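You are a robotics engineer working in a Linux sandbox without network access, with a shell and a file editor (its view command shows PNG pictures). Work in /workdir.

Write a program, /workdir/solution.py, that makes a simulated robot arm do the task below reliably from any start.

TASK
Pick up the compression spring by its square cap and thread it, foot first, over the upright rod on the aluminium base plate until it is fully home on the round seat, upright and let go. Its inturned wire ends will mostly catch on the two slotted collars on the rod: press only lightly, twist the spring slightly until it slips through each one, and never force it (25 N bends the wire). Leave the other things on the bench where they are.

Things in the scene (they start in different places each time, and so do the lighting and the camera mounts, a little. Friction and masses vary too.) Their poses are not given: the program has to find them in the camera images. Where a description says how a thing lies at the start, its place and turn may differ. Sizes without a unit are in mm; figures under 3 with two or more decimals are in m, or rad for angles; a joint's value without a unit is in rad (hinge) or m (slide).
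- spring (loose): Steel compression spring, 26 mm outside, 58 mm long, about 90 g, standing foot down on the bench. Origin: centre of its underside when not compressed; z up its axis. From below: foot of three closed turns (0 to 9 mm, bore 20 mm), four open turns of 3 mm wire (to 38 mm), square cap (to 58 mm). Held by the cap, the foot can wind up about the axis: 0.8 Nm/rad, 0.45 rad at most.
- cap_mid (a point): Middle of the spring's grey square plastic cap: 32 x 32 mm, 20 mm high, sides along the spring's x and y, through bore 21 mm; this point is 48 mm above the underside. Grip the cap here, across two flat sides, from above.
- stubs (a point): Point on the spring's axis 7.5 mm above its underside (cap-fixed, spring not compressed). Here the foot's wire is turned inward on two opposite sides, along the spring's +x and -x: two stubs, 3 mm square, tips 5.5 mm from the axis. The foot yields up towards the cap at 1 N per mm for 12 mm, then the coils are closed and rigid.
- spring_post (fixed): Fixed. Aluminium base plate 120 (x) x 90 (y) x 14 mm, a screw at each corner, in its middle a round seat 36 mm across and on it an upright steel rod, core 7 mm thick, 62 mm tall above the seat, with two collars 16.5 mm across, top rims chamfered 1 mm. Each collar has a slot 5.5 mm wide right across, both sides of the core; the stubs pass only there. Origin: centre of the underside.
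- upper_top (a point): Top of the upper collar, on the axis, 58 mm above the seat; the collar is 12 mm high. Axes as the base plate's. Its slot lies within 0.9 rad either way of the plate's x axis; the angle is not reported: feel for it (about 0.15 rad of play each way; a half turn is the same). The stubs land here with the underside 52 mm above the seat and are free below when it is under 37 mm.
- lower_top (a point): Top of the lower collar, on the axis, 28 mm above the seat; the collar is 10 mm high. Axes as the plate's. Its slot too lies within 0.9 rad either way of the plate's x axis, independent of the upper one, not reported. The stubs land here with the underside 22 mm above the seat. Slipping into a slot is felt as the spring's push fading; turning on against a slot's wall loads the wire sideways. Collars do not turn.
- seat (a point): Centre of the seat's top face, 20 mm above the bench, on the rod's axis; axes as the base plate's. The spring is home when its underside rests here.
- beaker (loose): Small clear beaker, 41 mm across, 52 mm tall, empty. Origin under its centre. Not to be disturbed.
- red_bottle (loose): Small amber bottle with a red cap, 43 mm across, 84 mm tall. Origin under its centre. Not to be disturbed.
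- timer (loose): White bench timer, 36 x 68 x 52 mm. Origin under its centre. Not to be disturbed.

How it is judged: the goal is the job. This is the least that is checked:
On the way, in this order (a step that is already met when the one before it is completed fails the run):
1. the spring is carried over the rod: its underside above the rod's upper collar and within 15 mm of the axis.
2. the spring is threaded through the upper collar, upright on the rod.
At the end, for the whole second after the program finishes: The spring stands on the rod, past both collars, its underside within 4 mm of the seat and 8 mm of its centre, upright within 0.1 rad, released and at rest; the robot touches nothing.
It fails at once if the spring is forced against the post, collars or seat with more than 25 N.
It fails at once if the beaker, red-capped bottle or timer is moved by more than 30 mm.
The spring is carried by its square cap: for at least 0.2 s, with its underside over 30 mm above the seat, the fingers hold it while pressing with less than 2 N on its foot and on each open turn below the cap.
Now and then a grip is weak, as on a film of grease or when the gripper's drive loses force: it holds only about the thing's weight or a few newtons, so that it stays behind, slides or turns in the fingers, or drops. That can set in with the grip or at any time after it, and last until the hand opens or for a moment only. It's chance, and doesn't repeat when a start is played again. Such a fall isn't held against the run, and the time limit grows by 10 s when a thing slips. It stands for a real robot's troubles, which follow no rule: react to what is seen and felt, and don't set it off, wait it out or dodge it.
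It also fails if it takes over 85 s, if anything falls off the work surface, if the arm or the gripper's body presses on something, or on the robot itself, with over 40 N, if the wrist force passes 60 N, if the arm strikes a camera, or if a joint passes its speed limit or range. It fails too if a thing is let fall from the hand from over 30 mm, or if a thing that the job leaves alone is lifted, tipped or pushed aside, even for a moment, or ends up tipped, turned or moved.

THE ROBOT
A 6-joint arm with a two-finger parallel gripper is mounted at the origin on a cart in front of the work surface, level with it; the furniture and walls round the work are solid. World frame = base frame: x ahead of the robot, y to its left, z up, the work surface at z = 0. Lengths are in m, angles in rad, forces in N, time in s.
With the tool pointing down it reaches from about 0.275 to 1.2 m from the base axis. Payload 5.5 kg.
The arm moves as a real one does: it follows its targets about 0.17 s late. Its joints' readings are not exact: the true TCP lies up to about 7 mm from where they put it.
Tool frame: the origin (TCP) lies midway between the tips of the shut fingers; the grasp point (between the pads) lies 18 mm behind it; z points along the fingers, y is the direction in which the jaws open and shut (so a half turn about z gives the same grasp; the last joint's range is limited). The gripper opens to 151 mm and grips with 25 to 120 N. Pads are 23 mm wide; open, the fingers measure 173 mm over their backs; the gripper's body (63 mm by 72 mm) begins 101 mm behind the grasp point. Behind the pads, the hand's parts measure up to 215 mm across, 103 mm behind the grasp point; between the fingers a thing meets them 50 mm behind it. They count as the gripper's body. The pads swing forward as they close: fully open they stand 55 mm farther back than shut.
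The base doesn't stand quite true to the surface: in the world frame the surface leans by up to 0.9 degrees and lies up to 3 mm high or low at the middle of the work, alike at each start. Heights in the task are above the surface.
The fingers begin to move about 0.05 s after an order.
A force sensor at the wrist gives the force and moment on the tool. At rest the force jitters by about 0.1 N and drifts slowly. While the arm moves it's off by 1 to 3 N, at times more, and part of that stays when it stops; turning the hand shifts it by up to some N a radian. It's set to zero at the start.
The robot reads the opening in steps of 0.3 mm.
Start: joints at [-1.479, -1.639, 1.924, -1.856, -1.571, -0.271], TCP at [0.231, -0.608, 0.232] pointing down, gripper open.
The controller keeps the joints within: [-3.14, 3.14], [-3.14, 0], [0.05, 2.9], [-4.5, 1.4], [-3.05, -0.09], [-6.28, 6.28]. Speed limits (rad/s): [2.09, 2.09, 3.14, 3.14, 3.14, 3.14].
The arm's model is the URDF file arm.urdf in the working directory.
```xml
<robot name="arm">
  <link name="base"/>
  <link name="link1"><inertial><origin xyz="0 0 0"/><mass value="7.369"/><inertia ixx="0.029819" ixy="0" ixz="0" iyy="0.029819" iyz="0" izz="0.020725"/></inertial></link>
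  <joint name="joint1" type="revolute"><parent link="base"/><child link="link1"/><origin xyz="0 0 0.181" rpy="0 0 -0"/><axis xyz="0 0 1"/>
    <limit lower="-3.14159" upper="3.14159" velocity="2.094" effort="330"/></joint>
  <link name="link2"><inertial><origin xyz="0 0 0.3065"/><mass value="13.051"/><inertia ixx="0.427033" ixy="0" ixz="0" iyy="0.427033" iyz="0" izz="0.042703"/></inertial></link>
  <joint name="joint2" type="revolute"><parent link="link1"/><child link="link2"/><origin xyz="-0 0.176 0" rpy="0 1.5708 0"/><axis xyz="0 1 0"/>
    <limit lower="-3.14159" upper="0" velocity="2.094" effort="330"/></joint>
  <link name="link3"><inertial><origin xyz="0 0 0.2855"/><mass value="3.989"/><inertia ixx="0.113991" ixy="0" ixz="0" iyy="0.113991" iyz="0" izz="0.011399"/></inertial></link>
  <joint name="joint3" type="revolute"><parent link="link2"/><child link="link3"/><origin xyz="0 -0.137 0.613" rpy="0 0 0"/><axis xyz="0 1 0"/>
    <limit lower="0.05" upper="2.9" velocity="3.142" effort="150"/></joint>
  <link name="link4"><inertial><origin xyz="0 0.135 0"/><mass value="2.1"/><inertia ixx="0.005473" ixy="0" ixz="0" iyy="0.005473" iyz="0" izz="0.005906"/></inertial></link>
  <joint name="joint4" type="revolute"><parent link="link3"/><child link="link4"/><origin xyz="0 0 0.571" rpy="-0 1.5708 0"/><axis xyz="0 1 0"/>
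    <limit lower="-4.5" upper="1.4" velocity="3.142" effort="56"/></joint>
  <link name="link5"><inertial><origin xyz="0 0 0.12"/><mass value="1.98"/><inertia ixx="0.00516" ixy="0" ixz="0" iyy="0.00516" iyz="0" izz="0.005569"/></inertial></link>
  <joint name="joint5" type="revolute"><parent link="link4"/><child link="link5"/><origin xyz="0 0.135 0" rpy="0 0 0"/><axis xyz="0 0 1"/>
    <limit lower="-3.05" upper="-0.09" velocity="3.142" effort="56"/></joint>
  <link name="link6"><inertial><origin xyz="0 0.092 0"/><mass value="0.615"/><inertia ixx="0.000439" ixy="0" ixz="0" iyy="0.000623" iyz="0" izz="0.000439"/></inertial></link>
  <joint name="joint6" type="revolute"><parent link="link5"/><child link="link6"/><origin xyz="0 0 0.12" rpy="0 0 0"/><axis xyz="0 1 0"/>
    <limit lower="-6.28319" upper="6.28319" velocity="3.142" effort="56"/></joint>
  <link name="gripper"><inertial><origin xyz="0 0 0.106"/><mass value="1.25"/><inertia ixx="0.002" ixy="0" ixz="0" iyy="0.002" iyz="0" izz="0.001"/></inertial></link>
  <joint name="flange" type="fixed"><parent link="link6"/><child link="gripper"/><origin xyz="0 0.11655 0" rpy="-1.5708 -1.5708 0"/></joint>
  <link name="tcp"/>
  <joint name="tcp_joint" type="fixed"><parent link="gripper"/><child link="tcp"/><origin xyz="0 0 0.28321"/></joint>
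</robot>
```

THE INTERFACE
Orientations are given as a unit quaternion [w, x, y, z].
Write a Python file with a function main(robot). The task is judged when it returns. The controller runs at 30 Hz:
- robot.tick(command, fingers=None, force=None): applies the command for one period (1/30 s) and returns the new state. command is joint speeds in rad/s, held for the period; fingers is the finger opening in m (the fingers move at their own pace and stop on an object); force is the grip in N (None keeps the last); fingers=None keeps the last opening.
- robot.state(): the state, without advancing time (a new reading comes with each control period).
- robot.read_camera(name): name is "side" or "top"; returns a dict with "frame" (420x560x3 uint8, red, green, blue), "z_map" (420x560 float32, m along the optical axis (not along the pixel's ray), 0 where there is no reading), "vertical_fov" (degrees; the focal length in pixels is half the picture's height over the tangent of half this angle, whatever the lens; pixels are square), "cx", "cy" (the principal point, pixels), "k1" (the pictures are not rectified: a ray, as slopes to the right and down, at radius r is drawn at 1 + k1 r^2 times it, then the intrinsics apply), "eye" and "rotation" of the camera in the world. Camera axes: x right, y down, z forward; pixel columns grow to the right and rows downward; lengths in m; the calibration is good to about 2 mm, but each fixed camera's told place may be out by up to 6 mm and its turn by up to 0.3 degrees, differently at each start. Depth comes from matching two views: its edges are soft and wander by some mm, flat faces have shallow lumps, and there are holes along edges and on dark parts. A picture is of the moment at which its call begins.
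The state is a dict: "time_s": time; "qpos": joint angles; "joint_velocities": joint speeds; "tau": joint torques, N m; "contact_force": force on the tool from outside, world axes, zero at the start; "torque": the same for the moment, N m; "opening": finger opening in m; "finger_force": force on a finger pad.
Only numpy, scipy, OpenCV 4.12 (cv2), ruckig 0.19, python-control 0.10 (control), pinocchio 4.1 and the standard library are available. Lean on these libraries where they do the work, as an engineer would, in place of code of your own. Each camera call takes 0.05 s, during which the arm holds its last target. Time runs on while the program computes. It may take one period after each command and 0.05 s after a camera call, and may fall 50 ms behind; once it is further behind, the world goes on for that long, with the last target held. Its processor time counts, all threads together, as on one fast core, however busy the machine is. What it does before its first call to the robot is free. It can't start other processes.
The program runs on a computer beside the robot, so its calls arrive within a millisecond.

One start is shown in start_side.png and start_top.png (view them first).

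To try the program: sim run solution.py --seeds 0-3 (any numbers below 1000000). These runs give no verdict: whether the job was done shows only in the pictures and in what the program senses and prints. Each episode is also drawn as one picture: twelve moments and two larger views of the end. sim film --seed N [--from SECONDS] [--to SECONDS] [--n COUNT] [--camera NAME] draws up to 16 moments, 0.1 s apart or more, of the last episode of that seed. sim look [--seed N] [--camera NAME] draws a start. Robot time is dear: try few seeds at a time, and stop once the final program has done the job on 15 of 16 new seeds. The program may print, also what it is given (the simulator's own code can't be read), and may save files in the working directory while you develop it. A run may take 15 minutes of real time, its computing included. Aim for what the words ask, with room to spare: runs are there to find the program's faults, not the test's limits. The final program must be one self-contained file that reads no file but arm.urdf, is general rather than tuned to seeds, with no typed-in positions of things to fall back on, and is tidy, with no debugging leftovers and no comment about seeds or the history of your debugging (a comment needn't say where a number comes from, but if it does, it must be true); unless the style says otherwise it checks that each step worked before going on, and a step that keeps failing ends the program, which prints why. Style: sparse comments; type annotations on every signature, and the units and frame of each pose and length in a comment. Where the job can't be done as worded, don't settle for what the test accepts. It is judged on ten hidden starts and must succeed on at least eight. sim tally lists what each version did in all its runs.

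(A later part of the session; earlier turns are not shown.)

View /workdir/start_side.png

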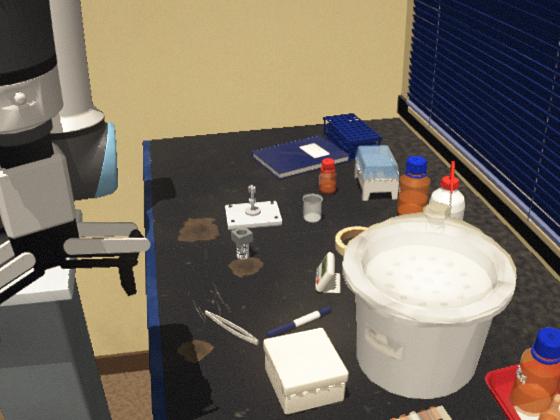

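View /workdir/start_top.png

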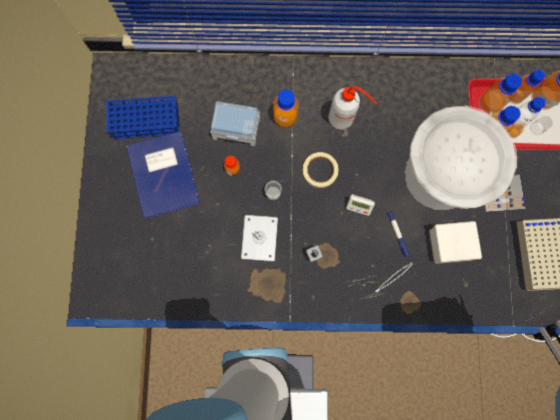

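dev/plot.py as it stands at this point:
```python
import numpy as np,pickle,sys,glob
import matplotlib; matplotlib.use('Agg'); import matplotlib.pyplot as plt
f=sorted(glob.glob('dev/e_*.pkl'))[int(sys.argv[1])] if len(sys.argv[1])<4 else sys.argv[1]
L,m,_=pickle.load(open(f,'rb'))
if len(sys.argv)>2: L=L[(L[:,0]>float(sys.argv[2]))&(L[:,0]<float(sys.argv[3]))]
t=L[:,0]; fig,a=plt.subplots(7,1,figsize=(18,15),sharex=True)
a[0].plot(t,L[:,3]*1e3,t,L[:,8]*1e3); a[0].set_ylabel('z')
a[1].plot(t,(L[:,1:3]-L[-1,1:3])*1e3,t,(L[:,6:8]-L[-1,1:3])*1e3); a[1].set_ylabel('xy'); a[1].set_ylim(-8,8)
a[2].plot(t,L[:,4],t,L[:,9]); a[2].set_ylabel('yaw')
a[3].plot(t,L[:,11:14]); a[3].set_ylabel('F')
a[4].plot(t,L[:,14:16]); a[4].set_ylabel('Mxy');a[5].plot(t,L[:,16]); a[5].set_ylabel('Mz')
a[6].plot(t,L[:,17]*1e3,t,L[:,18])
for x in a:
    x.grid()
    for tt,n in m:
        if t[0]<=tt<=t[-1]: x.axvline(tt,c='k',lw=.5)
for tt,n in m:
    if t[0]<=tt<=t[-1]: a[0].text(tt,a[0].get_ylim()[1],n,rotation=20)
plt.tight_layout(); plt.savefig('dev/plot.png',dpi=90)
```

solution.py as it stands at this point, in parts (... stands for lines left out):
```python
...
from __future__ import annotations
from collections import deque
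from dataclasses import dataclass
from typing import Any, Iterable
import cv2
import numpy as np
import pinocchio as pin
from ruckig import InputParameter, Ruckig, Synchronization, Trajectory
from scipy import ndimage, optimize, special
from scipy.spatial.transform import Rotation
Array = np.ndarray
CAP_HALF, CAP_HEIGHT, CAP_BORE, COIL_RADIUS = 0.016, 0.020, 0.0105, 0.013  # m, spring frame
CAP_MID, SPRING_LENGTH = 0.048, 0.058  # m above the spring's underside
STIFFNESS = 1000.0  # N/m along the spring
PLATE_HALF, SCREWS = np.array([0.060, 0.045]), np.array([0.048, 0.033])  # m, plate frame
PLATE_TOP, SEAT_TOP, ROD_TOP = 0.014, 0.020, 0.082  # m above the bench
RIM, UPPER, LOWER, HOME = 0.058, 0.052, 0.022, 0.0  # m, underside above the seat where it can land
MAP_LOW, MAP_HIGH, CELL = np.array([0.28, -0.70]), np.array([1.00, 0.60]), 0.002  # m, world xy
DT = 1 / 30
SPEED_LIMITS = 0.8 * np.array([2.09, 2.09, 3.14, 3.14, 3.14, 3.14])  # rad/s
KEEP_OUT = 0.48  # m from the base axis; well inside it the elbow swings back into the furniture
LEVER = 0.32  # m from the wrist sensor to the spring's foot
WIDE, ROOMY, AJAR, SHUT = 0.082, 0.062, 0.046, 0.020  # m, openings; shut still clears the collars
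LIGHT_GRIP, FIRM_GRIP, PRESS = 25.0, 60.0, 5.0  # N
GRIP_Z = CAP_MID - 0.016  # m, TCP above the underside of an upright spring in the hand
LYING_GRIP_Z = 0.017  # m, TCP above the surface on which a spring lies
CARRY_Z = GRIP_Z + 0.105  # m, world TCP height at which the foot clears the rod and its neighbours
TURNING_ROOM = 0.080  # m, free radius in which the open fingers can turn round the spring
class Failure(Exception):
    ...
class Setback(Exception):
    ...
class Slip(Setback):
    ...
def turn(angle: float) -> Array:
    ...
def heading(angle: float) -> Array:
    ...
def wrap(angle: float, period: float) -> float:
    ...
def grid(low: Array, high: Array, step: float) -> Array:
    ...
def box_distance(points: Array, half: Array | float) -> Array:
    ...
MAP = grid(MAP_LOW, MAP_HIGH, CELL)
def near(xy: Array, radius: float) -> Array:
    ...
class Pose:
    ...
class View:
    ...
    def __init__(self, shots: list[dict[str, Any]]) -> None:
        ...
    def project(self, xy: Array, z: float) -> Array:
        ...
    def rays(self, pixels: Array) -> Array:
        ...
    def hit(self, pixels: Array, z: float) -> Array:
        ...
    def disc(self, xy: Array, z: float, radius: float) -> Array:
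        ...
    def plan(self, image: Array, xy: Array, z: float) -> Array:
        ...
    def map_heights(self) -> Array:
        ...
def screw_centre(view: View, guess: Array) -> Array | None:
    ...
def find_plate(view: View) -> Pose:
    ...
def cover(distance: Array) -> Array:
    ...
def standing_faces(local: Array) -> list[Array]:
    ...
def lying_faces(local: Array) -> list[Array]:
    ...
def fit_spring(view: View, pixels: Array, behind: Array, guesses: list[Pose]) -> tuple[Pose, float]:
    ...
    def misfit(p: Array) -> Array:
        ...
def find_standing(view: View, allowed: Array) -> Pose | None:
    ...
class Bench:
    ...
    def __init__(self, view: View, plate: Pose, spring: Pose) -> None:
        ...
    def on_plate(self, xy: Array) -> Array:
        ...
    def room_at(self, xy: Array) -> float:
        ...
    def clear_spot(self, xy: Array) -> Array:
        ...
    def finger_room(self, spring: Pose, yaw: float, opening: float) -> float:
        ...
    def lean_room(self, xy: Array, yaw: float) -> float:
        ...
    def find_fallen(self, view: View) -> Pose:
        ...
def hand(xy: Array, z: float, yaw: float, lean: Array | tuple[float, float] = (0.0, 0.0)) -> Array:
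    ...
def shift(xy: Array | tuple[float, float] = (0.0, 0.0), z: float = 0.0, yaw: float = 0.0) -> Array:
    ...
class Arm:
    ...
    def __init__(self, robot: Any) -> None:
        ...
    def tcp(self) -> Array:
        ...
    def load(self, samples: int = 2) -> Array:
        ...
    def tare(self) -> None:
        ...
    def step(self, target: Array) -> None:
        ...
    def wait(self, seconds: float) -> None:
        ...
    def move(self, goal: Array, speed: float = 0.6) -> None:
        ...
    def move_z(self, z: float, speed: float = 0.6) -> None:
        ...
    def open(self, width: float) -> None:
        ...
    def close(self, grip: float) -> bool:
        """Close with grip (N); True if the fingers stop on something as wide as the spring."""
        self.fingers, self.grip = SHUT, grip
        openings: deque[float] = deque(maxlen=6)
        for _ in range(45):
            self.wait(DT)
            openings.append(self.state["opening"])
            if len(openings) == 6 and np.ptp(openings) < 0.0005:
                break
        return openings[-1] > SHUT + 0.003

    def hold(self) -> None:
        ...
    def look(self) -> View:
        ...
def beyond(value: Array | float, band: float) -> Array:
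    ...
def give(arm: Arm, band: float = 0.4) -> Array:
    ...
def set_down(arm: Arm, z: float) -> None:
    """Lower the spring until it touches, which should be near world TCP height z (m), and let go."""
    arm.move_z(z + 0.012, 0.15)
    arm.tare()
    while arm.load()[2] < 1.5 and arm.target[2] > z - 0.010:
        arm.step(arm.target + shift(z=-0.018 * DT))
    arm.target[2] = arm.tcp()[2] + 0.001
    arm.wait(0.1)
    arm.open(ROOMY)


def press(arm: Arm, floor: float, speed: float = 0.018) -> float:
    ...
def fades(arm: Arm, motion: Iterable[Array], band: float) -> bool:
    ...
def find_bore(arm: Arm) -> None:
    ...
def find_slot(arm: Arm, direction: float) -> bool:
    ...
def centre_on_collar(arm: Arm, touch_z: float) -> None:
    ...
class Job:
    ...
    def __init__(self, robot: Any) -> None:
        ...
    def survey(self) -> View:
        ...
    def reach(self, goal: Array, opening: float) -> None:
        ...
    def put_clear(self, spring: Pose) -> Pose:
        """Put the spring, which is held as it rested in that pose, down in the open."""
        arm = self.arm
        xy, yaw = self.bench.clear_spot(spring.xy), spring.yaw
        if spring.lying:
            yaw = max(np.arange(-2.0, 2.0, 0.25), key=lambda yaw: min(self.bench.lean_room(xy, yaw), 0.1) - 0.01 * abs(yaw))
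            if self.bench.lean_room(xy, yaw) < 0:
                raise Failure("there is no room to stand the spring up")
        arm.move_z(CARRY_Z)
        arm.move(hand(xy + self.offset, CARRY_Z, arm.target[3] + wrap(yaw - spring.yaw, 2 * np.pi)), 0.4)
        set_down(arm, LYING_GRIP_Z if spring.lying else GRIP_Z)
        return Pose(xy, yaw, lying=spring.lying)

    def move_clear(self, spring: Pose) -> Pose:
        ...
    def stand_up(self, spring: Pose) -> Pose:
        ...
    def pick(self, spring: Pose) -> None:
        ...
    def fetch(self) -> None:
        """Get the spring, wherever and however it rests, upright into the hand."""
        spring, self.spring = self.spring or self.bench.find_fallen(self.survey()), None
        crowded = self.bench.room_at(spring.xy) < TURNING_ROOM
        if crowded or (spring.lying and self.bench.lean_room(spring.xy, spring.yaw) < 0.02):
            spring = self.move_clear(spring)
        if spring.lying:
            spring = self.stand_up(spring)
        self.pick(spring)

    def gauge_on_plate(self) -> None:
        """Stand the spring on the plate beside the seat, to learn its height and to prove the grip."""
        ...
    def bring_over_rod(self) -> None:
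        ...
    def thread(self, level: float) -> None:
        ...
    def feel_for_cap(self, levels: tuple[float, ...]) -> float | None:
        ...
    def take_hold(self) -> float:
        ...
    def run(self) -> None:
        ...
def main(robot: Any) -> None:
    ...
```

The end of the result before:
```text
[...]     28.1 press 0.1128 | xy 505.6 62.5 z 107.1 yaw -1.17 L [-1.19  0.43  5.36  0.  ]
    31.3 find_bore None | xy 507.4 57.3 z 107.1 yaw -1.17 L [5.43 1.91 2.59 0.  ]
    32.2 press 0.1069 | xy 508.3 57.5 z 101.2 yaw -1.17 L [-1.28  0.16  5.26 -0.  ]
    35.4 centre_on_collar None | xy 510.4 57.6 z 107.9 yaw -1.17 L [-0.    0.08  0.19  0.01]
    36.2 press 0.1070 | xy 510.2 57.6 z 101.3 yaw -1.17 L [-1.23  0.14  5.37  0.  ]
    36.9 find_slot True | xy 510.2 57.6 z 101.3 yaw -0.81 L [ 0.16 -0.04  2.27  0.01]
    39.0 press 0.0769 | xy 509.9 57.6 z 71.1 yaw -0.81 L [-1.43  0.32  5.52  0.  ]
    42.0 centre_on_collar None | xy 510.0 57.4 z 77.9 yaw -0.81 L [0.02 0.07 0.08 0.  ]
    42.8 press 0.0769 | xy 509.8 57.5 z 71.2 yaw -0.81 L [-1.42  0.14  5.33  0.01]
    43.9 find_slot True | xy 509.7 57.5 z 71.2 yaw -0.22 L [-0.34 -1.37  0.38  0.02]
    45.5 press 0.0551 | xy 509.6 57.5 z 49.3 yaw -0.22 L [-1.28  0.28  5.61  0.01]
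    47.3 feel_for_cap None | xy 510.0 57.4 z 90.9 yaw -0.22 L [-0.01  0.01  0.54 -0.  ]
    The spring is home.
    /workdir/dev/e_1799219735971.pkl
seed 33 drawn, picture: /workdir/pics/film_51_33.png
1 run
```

```bash
cd /workdir; python3 dev/plot.py dev/e_1799219616285.pkl 12 35; cp dev/plot.png dev/p1.png; python3 dev/plot.py dev/e_1799219667417.pkl 11 33; sim film --seed 3 --from 13 --to 35 --n 16
```

View /workdir/dev/p1.png

View /workdir/dev/plot.png

```text
picture: /workdir/pics/part_0_3.png
```

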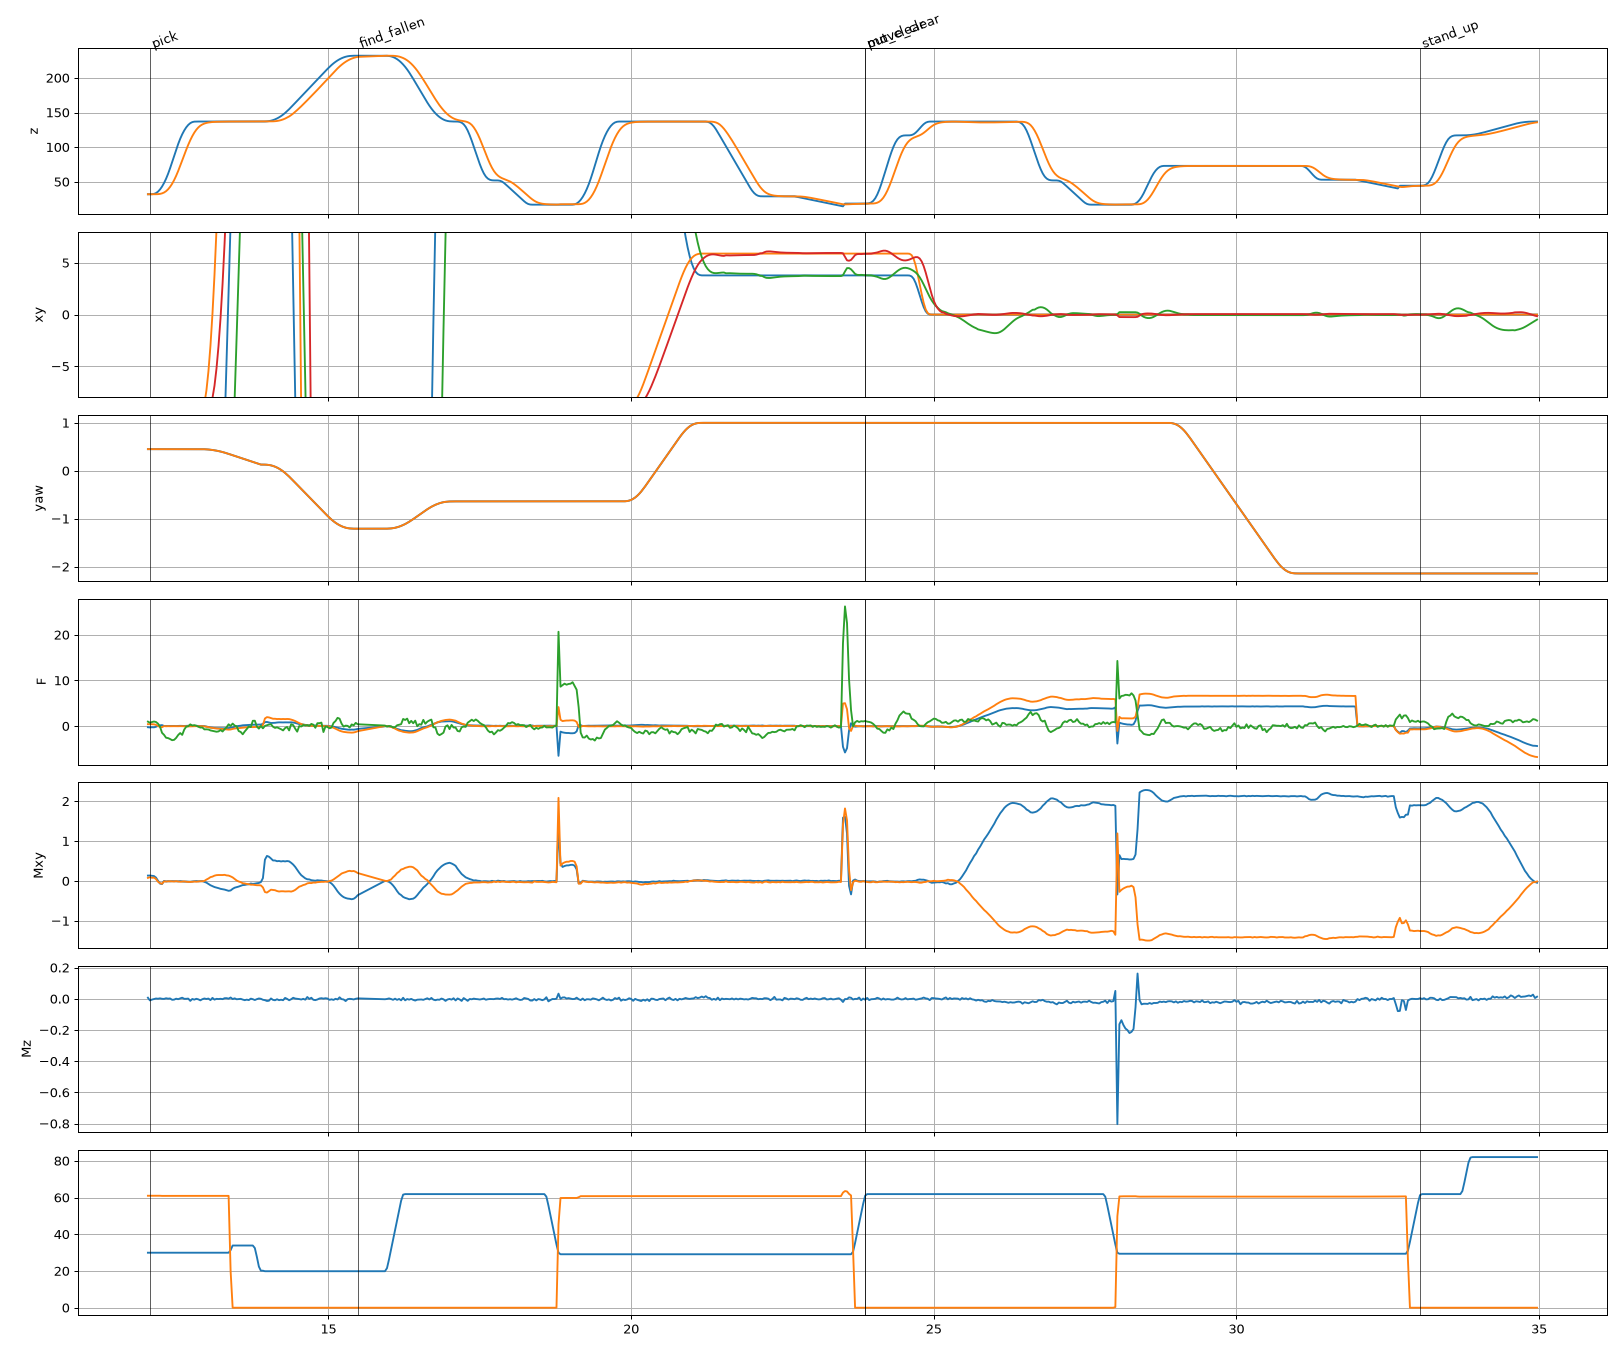

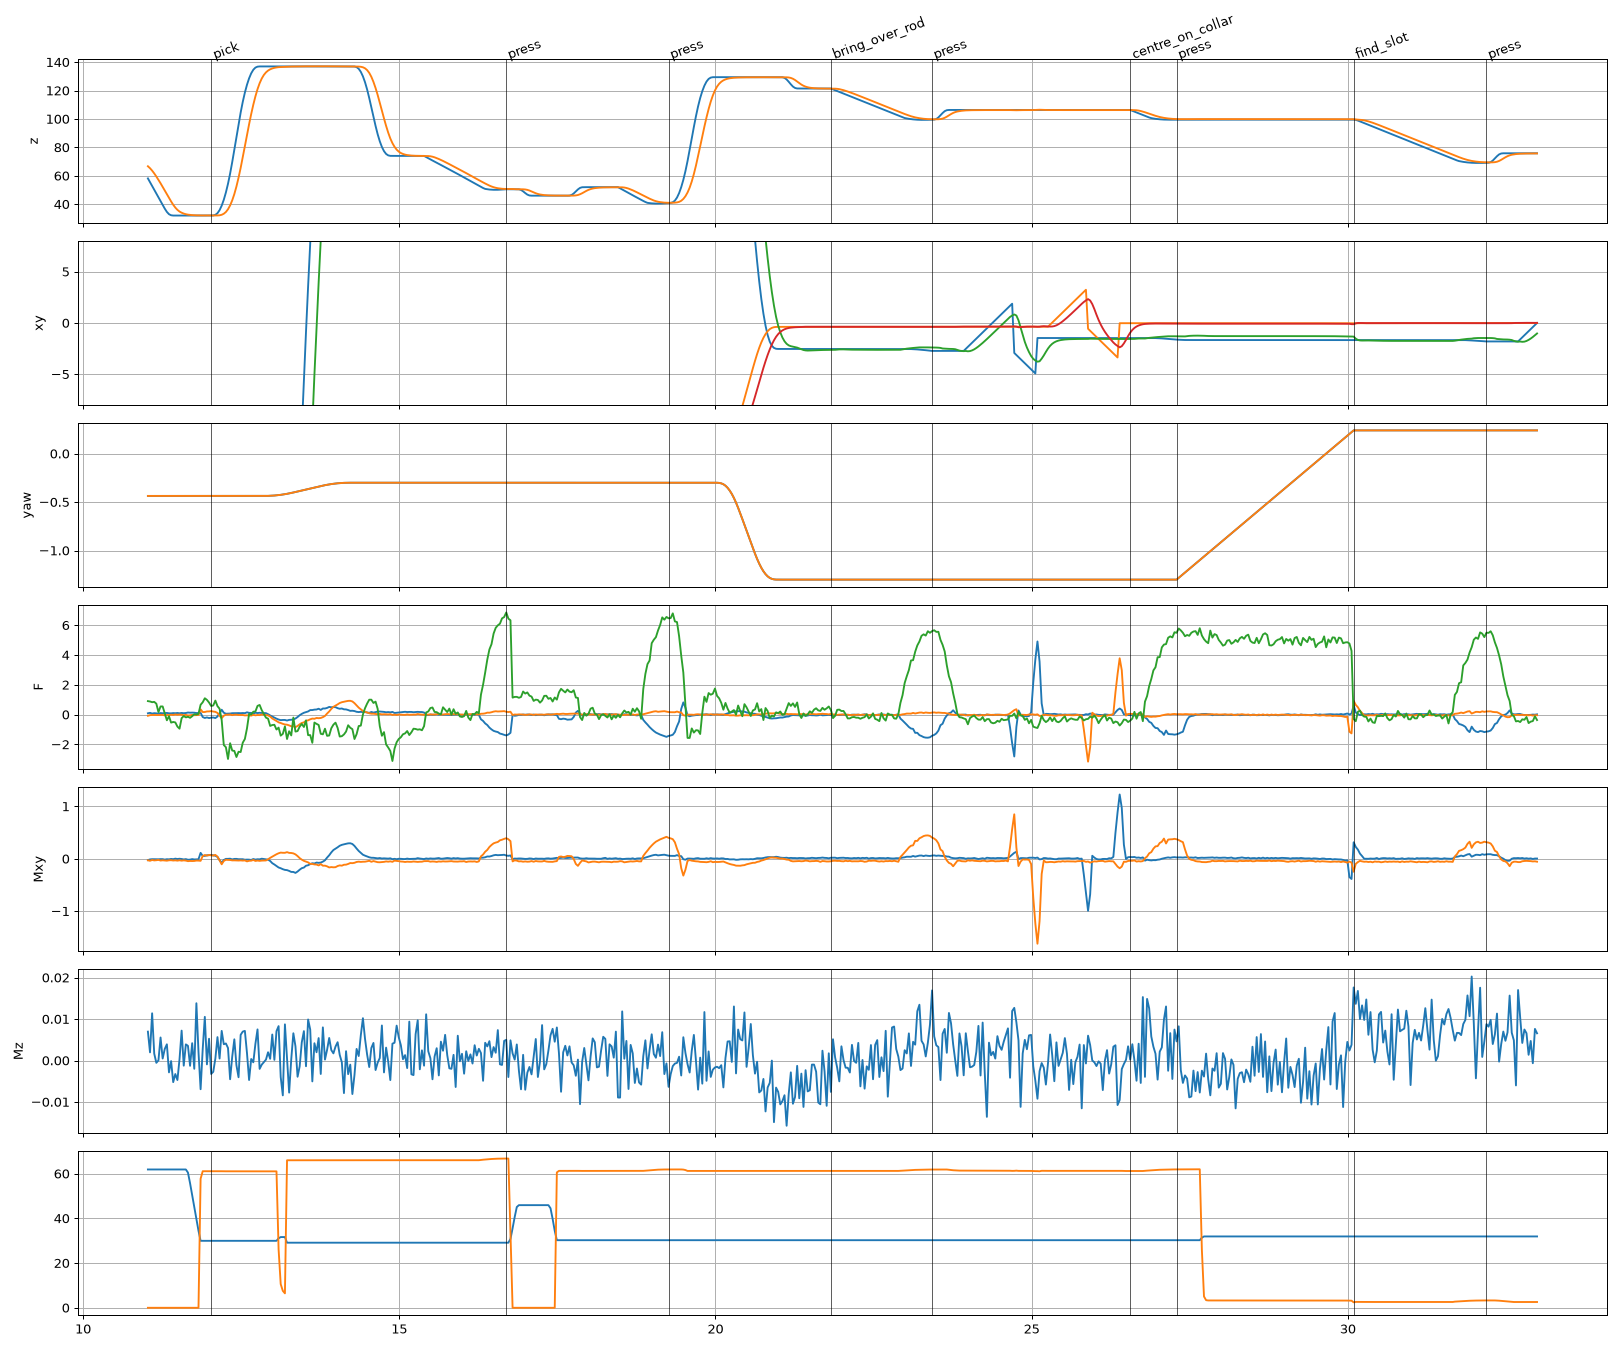

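```bash
cd /workdir; cat > dev/rep.py <<'E'
s=open('solution.py').read()
def rep(a,b):
    global s
    assert s.count(a)==1,a
    s=s.replace(a,b); open('solution.py','w').write(s)
E
python3 - <<'E'
exec(open('dev/rep.py').read())
rep('''        self.fingers, self.grip = SHUT, grip
        openings: deque[float] = deque(maxlen=6)
        for _ in range(45):
            self.wait(DT)
            openings.append(self.state["opening"])
            if len(openings) == 6 and np.ptp(openings) < 0.0005:
                break
''','''        self.grip = grip
        openings: deque[float] = deque(maxlen=5)
        for _ in range(60):
            meeting_cap = abs(self.fingers - 2 * CAP_HALF) < 0.003
            self.fingers = max(SHUT, self.fingers - (0.035 if meeting_cap else 0.12) * DT)
            self.wait(DT)
            openings.append(self.state["opening"])
            if self.fingers == SHUT and len(openings) == 5 and np.ptp(openings) < 0.0005:
                break
''')
rep('''        set_down(arm, LYING_GRIP_Z if spring.lying else GRIP_Z)
''','''        if spring.lying:
            arm.move_z(LYING_GRIP_Z + 0.003, 0.15)
            arm.wait(0.2)
            arm.open(ROOMY)
        else:
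            set_down(arm, GRIP_Z)
''')
rep('"""Lower the spring until it touches,','"""Lower the upright spring until it touches,')
E
. dev/mk.sh
mk upper "GAP=.03197;DUR=99;DELAY=.3;_arm_at(None,'find_slot',1)"
mk ecc "GAP=0;DUR=0
_r=Job.reach; _c=[0]
def reach(self,g,o):
    _c[0]+=1
    _r(self,g+shift(.0035*heading(g[3])) if _c[0]==2 else g,o)
Job.reach=reach"
mk over "GAP=.034;DUR=.4;DELAY=2.2;_arm_at(Job,'bring_over_rod',1)"
mk plate "GAP=.034;DUR=.4;DELAY=2.1;_arm_at(Job,'gauge_on_plate',1)"
F='grep -v -e find_standing -e peaks_ -e drawn'
(sim run dev/upper.py --seeds 5 > dev/o1 & sim run dev/ecc.py --seeds 2 > dev/o2 & sim run dev/over.py --seeds 11 >dev/o3 & sim run dev/plate.py --seeds 12 > dev/o4; wait); cat dev/o[1-4] | grep -v find_standing
```

```text
seed 5: stopped at 85.00 s: out of time (85.0 s, 0.61 s of it while the program computed)
  peaks (forces smoothed over 0.04 s; joint_speed as a share of its limit): {'wrist_N': 9.42, 'joint_speed': 0.69}
  printed:
    12.5 pick None | xy 508.0 -89.9 z 32.0 yaw -0.41 L [-0.19  0.14  0.65  0.  ]
    17.0 press 0.0485 | xy 649.2 33.7 z 41.8 yaw -0.15 L [-1.71  0.39  6.54  0.01]
    19.6 bring_over_rod None | xy 607.9 40.0 z 122.5 yaw -1.15 L [ 0.01 -0.    0.06  0.  ]
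    21.2 press 0.1065 | xy 607.7 40.0 z 100.5 yaw -1.15 L [-1.53  0.31  5.72  0.  ]
    24.3 centre_on_collar None | xy 609.2 39.9 z 107.5 yaw -1.15 L [-0.03  0.03 -0.09  0.  ]
    25.1 press 0.1062 | xy 608.9 40.0 z 100.3 yaw -1.15 L [-1.62  0.14  5.62  0.01]
    25.4 INJECT
    25.6 find_slot True | xy 608.8 40.0 z 100.3 yaw -0.86 L [ 0.17 -0.05  2.73 -0.01]
    27.6 press EXC Slip('the spring does not push back as it should') | xy 608.8 40.0 z 91.7 yaw -0.86 L [-0.01 -0.03  3.57 -0.  ]
    Setback: the spring does not push back as it should.
    28.9 feel_for_cap 0.0520 | xy 609.2 39.9 z 120.5 yaw -0.86 L [-0.2   0.23  1.07  0.01]
    Setback: no firm grip on the cap.
    34.6 feel_for_cap None | xy 609.2 39.9 z 68.5 yaw -0.86 L [-0.03  0.01  0.88  0.01]
    36.8 find_fallen Pose(xy=([ 0.60502131, -0.05759838]), yaw=(5.32092714290584), support=0.0, lying=True) | xy 230.7 -607.7 z 232.0 yaw -1.21 L [-0.96 -1.28  0.87 -0.  ]
    44.2 put_clear Pose(xy=([ 0.568, -0.114]), yaw=(0.25), support=0.0, lying=True) | xy 570.4 -116.8 z 20.0 yaw 0.25 L [-0.13 -0.08  0.9   0.02]
    44.2 move_clear Pose(xy=([ 0.568, -0.114]), yaw=(0.25), support=0.0, lying=True) | xy 570.4 -116.8 z 20.0 yaw 0.25 L [-0.13 -0.08  0.9   0.02]
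    53.6 stand_up Pose(xy=([ 0.56121761, -0.11573183]), yaw=(0.25), support=0.0, lying=False) | xy 563.6 -118.5 z 44.3 yaw -2.89 L [-0.82 -0.2   1.1   0.  ]
    66.3 pick None | xy 563.6 -118.5 z 32.0 yaw 0.25 L [-8.04 -1.74  1.91  0.01]
    70.8 press 0.0484 | xy 649.4 33.5 z 42.1 yaw -0.15 L [-1.58  0.35  6.06  0.01]
    73.4 bring_over_rod None | xy 608.0 39.8 z 122.4 yaw -1.15 L [-0.01  0.01 -0.11  0.  ]
    75.0 press 0.1066 | xy 607.8 39.9 z 100.5 yaw -1.15 L [-1.55  0.35  5.79  0.  ]
    78.1 centre_on_collar None | xy 609.1 40.0 z 107.6 yaw -1.15 L [ 0.01  0.1   0.03 -0.  ]
    78.9 press 0.1065 | xy 608.8 40.0 z 100.8 yaw -1.15 L [-1.55  0.15  5.28  0.01]
    82.0 find_slot True | xy 608.8 40.0 z 100.8 yaw 0.53 L [0.09 0.08 2.24 0.02]
    84.1 press 0.0764 | xy 608.6 40.1 z 70.7 yaw 0.53 L [-1.44  0.36  5.35  0.02]
    /workdir/dev/e_1799219904871.pkl
seed 5 drawn, picture: /workdir/pics/film_54_5.png
1 run
seed 2: ran (64.51 s, 0.39 s of it while the program computed)
  peaks (forces smoothed over 0.04 s; joint_speed as a share of its limit): {'wrist_N': 7.72, 'joint_speed': 0.65}
  printed:
    12.8 pick None | xy 532.2 -45.3 z 32.0 yaw -0.12 L [-0.18  0.09  0.62 -0.  ]
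    17.4 press 0.0489 | xy 516.8 179.1 z 42.0 yaw -0.29 L [-1.74 -0.04  6.82  0.  ]
    20.0 bring_over_rod None | xy 476.7 190.9 z 122.9 yaw -1.29 L [ 0.    0.01 -0.03 -0.  ]
    21.3 press 0.1122 | xy 476.9 190.5 z 106.7 yaw -1.29 L [ 1.52 -2.74  4.89 -0.01]
    21.5 find_bore EXC Setback('the foot does not go over the rod') | xy 477.5 190.4 z 106.7 yaw -1.29 L [ 3.78 -8.26  3.15  0.  ]
    Setback: the foot does not go over the rod.
    25.6 put_clear Pose(xy=([0.482, 0.028]), yaw=(-1.285338895170646), support=0.0, lying=False) | xy 478.0 23.3 z 32.9 yaw -1.29 L [-0.05  0.02  1.23 -0.  ]
    38.2 pick None | xy 478.0 23.3 z 32.0 yaw 0.29 L [-0.38  0.04  1.57 -0.01]
    42.7 press 0.0489 | xy 517.7 178.7 z 42.2 yaw -0.29 L [-1.58  0.02  6.49  0.  ]
    45.3 bring_over_rod None | xy 477.5 190.5 z 122.9 yaw -1.29 L [-0.01 -0.   -0.12 -0.  ]
    46.9 press 0.1068 | xy 477.3 190.5 z 101.0 yaw -1.29 L [-1.42 -0.01  5.58  0.  ]
    50.1 centre_on_collar None | xy 478.2 190.9 z 107.8 yaw -1.29 L [ 0.    0.09 -0.21 -0.01]
    50.8 press 0.1067 | xy 478.0 190.9 z 101.2 yaw -1.29 L [-1.43 -0.21  5.12  0.  ]
    51.7 find_slot True | xy 477.9 190.9 z 101.2 yaw -0.83 L [0.74 0.08 1.49 0.01]
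    53.8 press 0.0769 | xy 477.7 190.9 z 71.0 yaw -0.83 L [-1.5  -0.03  5.62 -0.  ]
    56.8 centre_on_collar None | xy 478.1 191.1 z 77.9 yaw -0.83 L [ 0.01  0.07 -0.08  0.  ]
    57.6 press 0.0769 | xy 477.9 191.0 z 71.1 yaw -0.83 L [-1.46 -0.17  5.54 -0.01]
    58.8 find_slot True | xy 477.9 191.0 z 71.1 yaw -0.15 L [0.21 0.41 2.45 0.  ]
    60.5 press 0.0551 | xy 477.7 191.0 z 49.1 yaw -0.15 L [-1.35 -0.    5.76 -0.01]
    62.5 feel_for_cap None | xy 478.1 191.1 z 90.9 yaw -0.15 L [-0.02 -0.02  0.74  0.  ]
    The spring is home.
    /workdir/dev/e_1799219878477.pkl
seed 2 drawn, picture: /workdir/pics/film_53_2.png
1 run
seed 11: ran (49.99 s, 0.33 s of it while the program computed)
  peaks (forces smoothed over 0.04 s; joint_speed as a share of its limit): {'wrist_N': 6.47, 'joint_speed': 0.59}
  printed:
    12.4 pick None | xy 481.2 -124.0 z 32.0 yaw 0.28 L [-0.07  0.31  0.98 -0.01]
    16.9 press 0.0487 | xy 570.3 40.9 z 42.0 yaw -0.33 L [-1.73  0.29  6.55  0.01]
    19.2 INJECT
    19.5 bring_over_rod None | xy 530.8 54.6 z 122.7 yaw -1.33 L [-0.05  0.    0.1   0.  ]
    19.7 press EXC Setback('the spring has left the fingers') | xy 530.8 54.6 z 118.6 yaw -1.33 L [-0.04  0.01  0.03 -0.  ]
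    Setback: the spring has left the fingers.
    22.3 feel_for_cap 0.0220 | xy 530.8 54.6 z 90.7 yaw -1.33 L [-0.49 -0.04  0.91 -0.  ]
    Setback: no firm grip on the cap.
    26.3 feel_for_cap 0.0220 | xy 530.8 54.6 z 90.7 yaw -1.33 L [-0.67 -0.12  1.15 -0.  ]
    Setback: no firm grip on the cap.
    30.3 feel_for_cap 0.0220 | xy 530.8 54.6 z 90.7 yaw -1.33 L [-0.2  -0.57  1.77 -0.01]
    Setback: no firm grip on the cap.
    34.3 feel_for_cap 0.0220 | xy 530.8 54.6 z 90.7 yaw -1.33 L [0.78 0.47 1.01 0.  ]
    37.6 press 0.0783 | xy 530.6 54.7 z 72.6 yaw -1.33 L [-1.51  0.58  5.43  0.  ]
    40.7 centre_on_collar None | xy 532.5 55.1 z 79.3 yaw -1.33 L [-0.96  0.04  0.15 -0.01]
    41.5 press 0.0784 | xy 532.0 55.2 z 72.6 yaw -1.33 L [-1.51  0.33  5.39  0.  ]
    43.9 find_slot True | xy 531.2 54.4 z 72.6 yaw 0.00 L [-1.79 -7.91  1.31 -0.02]
    46.0 press 0.0566 | xy 530.3 52.5 z 50.8 yaw 0.00 L [-1.75  0.79  5.51  0.  ]
    48.0 feel_for_cap None | xy 532.5 55.1 z 90.7 yaw 0.00 L [-0.94 -0.05  0.99  0.  ]
    The spring is home.
    /workdir/dev/e_1799219873253.pkl
seed 11 drawn, picture: /workdir/pics/film_55_11.png
1 run
seed 12: ran (74.05 s, 0.58 s of it while the program computed)
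  peaks (forces smoothed over 0.04 s; joint_speed as a share of its limit): {'wrist_N': 8.38, 'joint_speed': 0.68}
  printed:
    12.7 pick None | xy 603.0 -90.2 z 32.0 yaw 0.63 L [-0.13  0.26  0.7  -0.  ]
    14.8 INJECT
    Setback: the spring has left the fingers.
    18.2 find_fallen Pose(xy=([0.49109013, 0.39698387]), yaw=(1.1922511120861292), support=0.0, lying=True) | xy 230.7 -607.7 z 232.0 yaw -1.21 L [-1.06 -0.63  0.08 -0.  ]
    27.2 put_clear Pose(xy=([0.558, 0.172]), yaw=(-1.25), support=0.0, lying=True) | xy 559.5 165.8 z 20.0 yaw -1.25 L [0.17 0.03 0.12 0.01]
    27.2 move_clear Pose(xy=([0.558, 0.172]), yaw=(-1.25), support=0.0, lying=True) | xy 559.5 165.8 z 20.0 yaw -1.25 L [0.17 0.03 0.12 0.01]
    36.5 stand_up Pose(xy=([0.55579274, 0.17864289]), yaw=(-1.25), support=0.0, lying=False) | xy 557.3 172.5 z 45.6 yaw 1.89 L [-0.3   0.85  1.11 -0.  ]
    51.4 pick None | xy 557.3 172.5 z 32.0 yaw 0.32 L [-2.63  7.61  1.78 -0.01]
    55.7 press 0.0483 | xy 457.2 276.3 z 41.7 yaw -0.23 L [-1.43 -0.31  6.53  0.01]
    58.3 bring_over_rod None | xy 416.4 286.0 z 122.3 yaw -1.23 L [-0.01  0.02 -0.03 -0.  ]
    59.9 press 0.1065 | xy 416.3 286.0 z 100.8 yaw -1.23 L [-1.3  -0.38  5.43  0.  ]
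    63.0 centre_on_collar None | xy 416.9 285.5 z 107.5 yaw -1.23 L [-0.    0.05 -0.07  0.  ]
    63.7 press 0.1066 | xy 416.8 285.4 z 100.8 yaw -1.23 L [-1.32 -0.49  5.37 -0.  ]
    66.7 find_slot True | xy 416.8 285.4 z 100.8 yaw 0.38 L [-0.02  0.3   2.03  0.  ]
    70.0 press 0.0544 | xy 416.6 285.4 z 48.7 yaw 0.38 L [-1.31 -0.21  5.45  0.01]
    72.0 feel_for_cap None | xy 416.9 285.5 z 90.3 yaw 0.38 L [-0.03 -0.02  0.94  0.01]
    The spring is home.
    /workdir/dev/e_1799219890237.pkl
seed 12 drawn, picture: /workdir/pics/film_52_12.png
1 run
```

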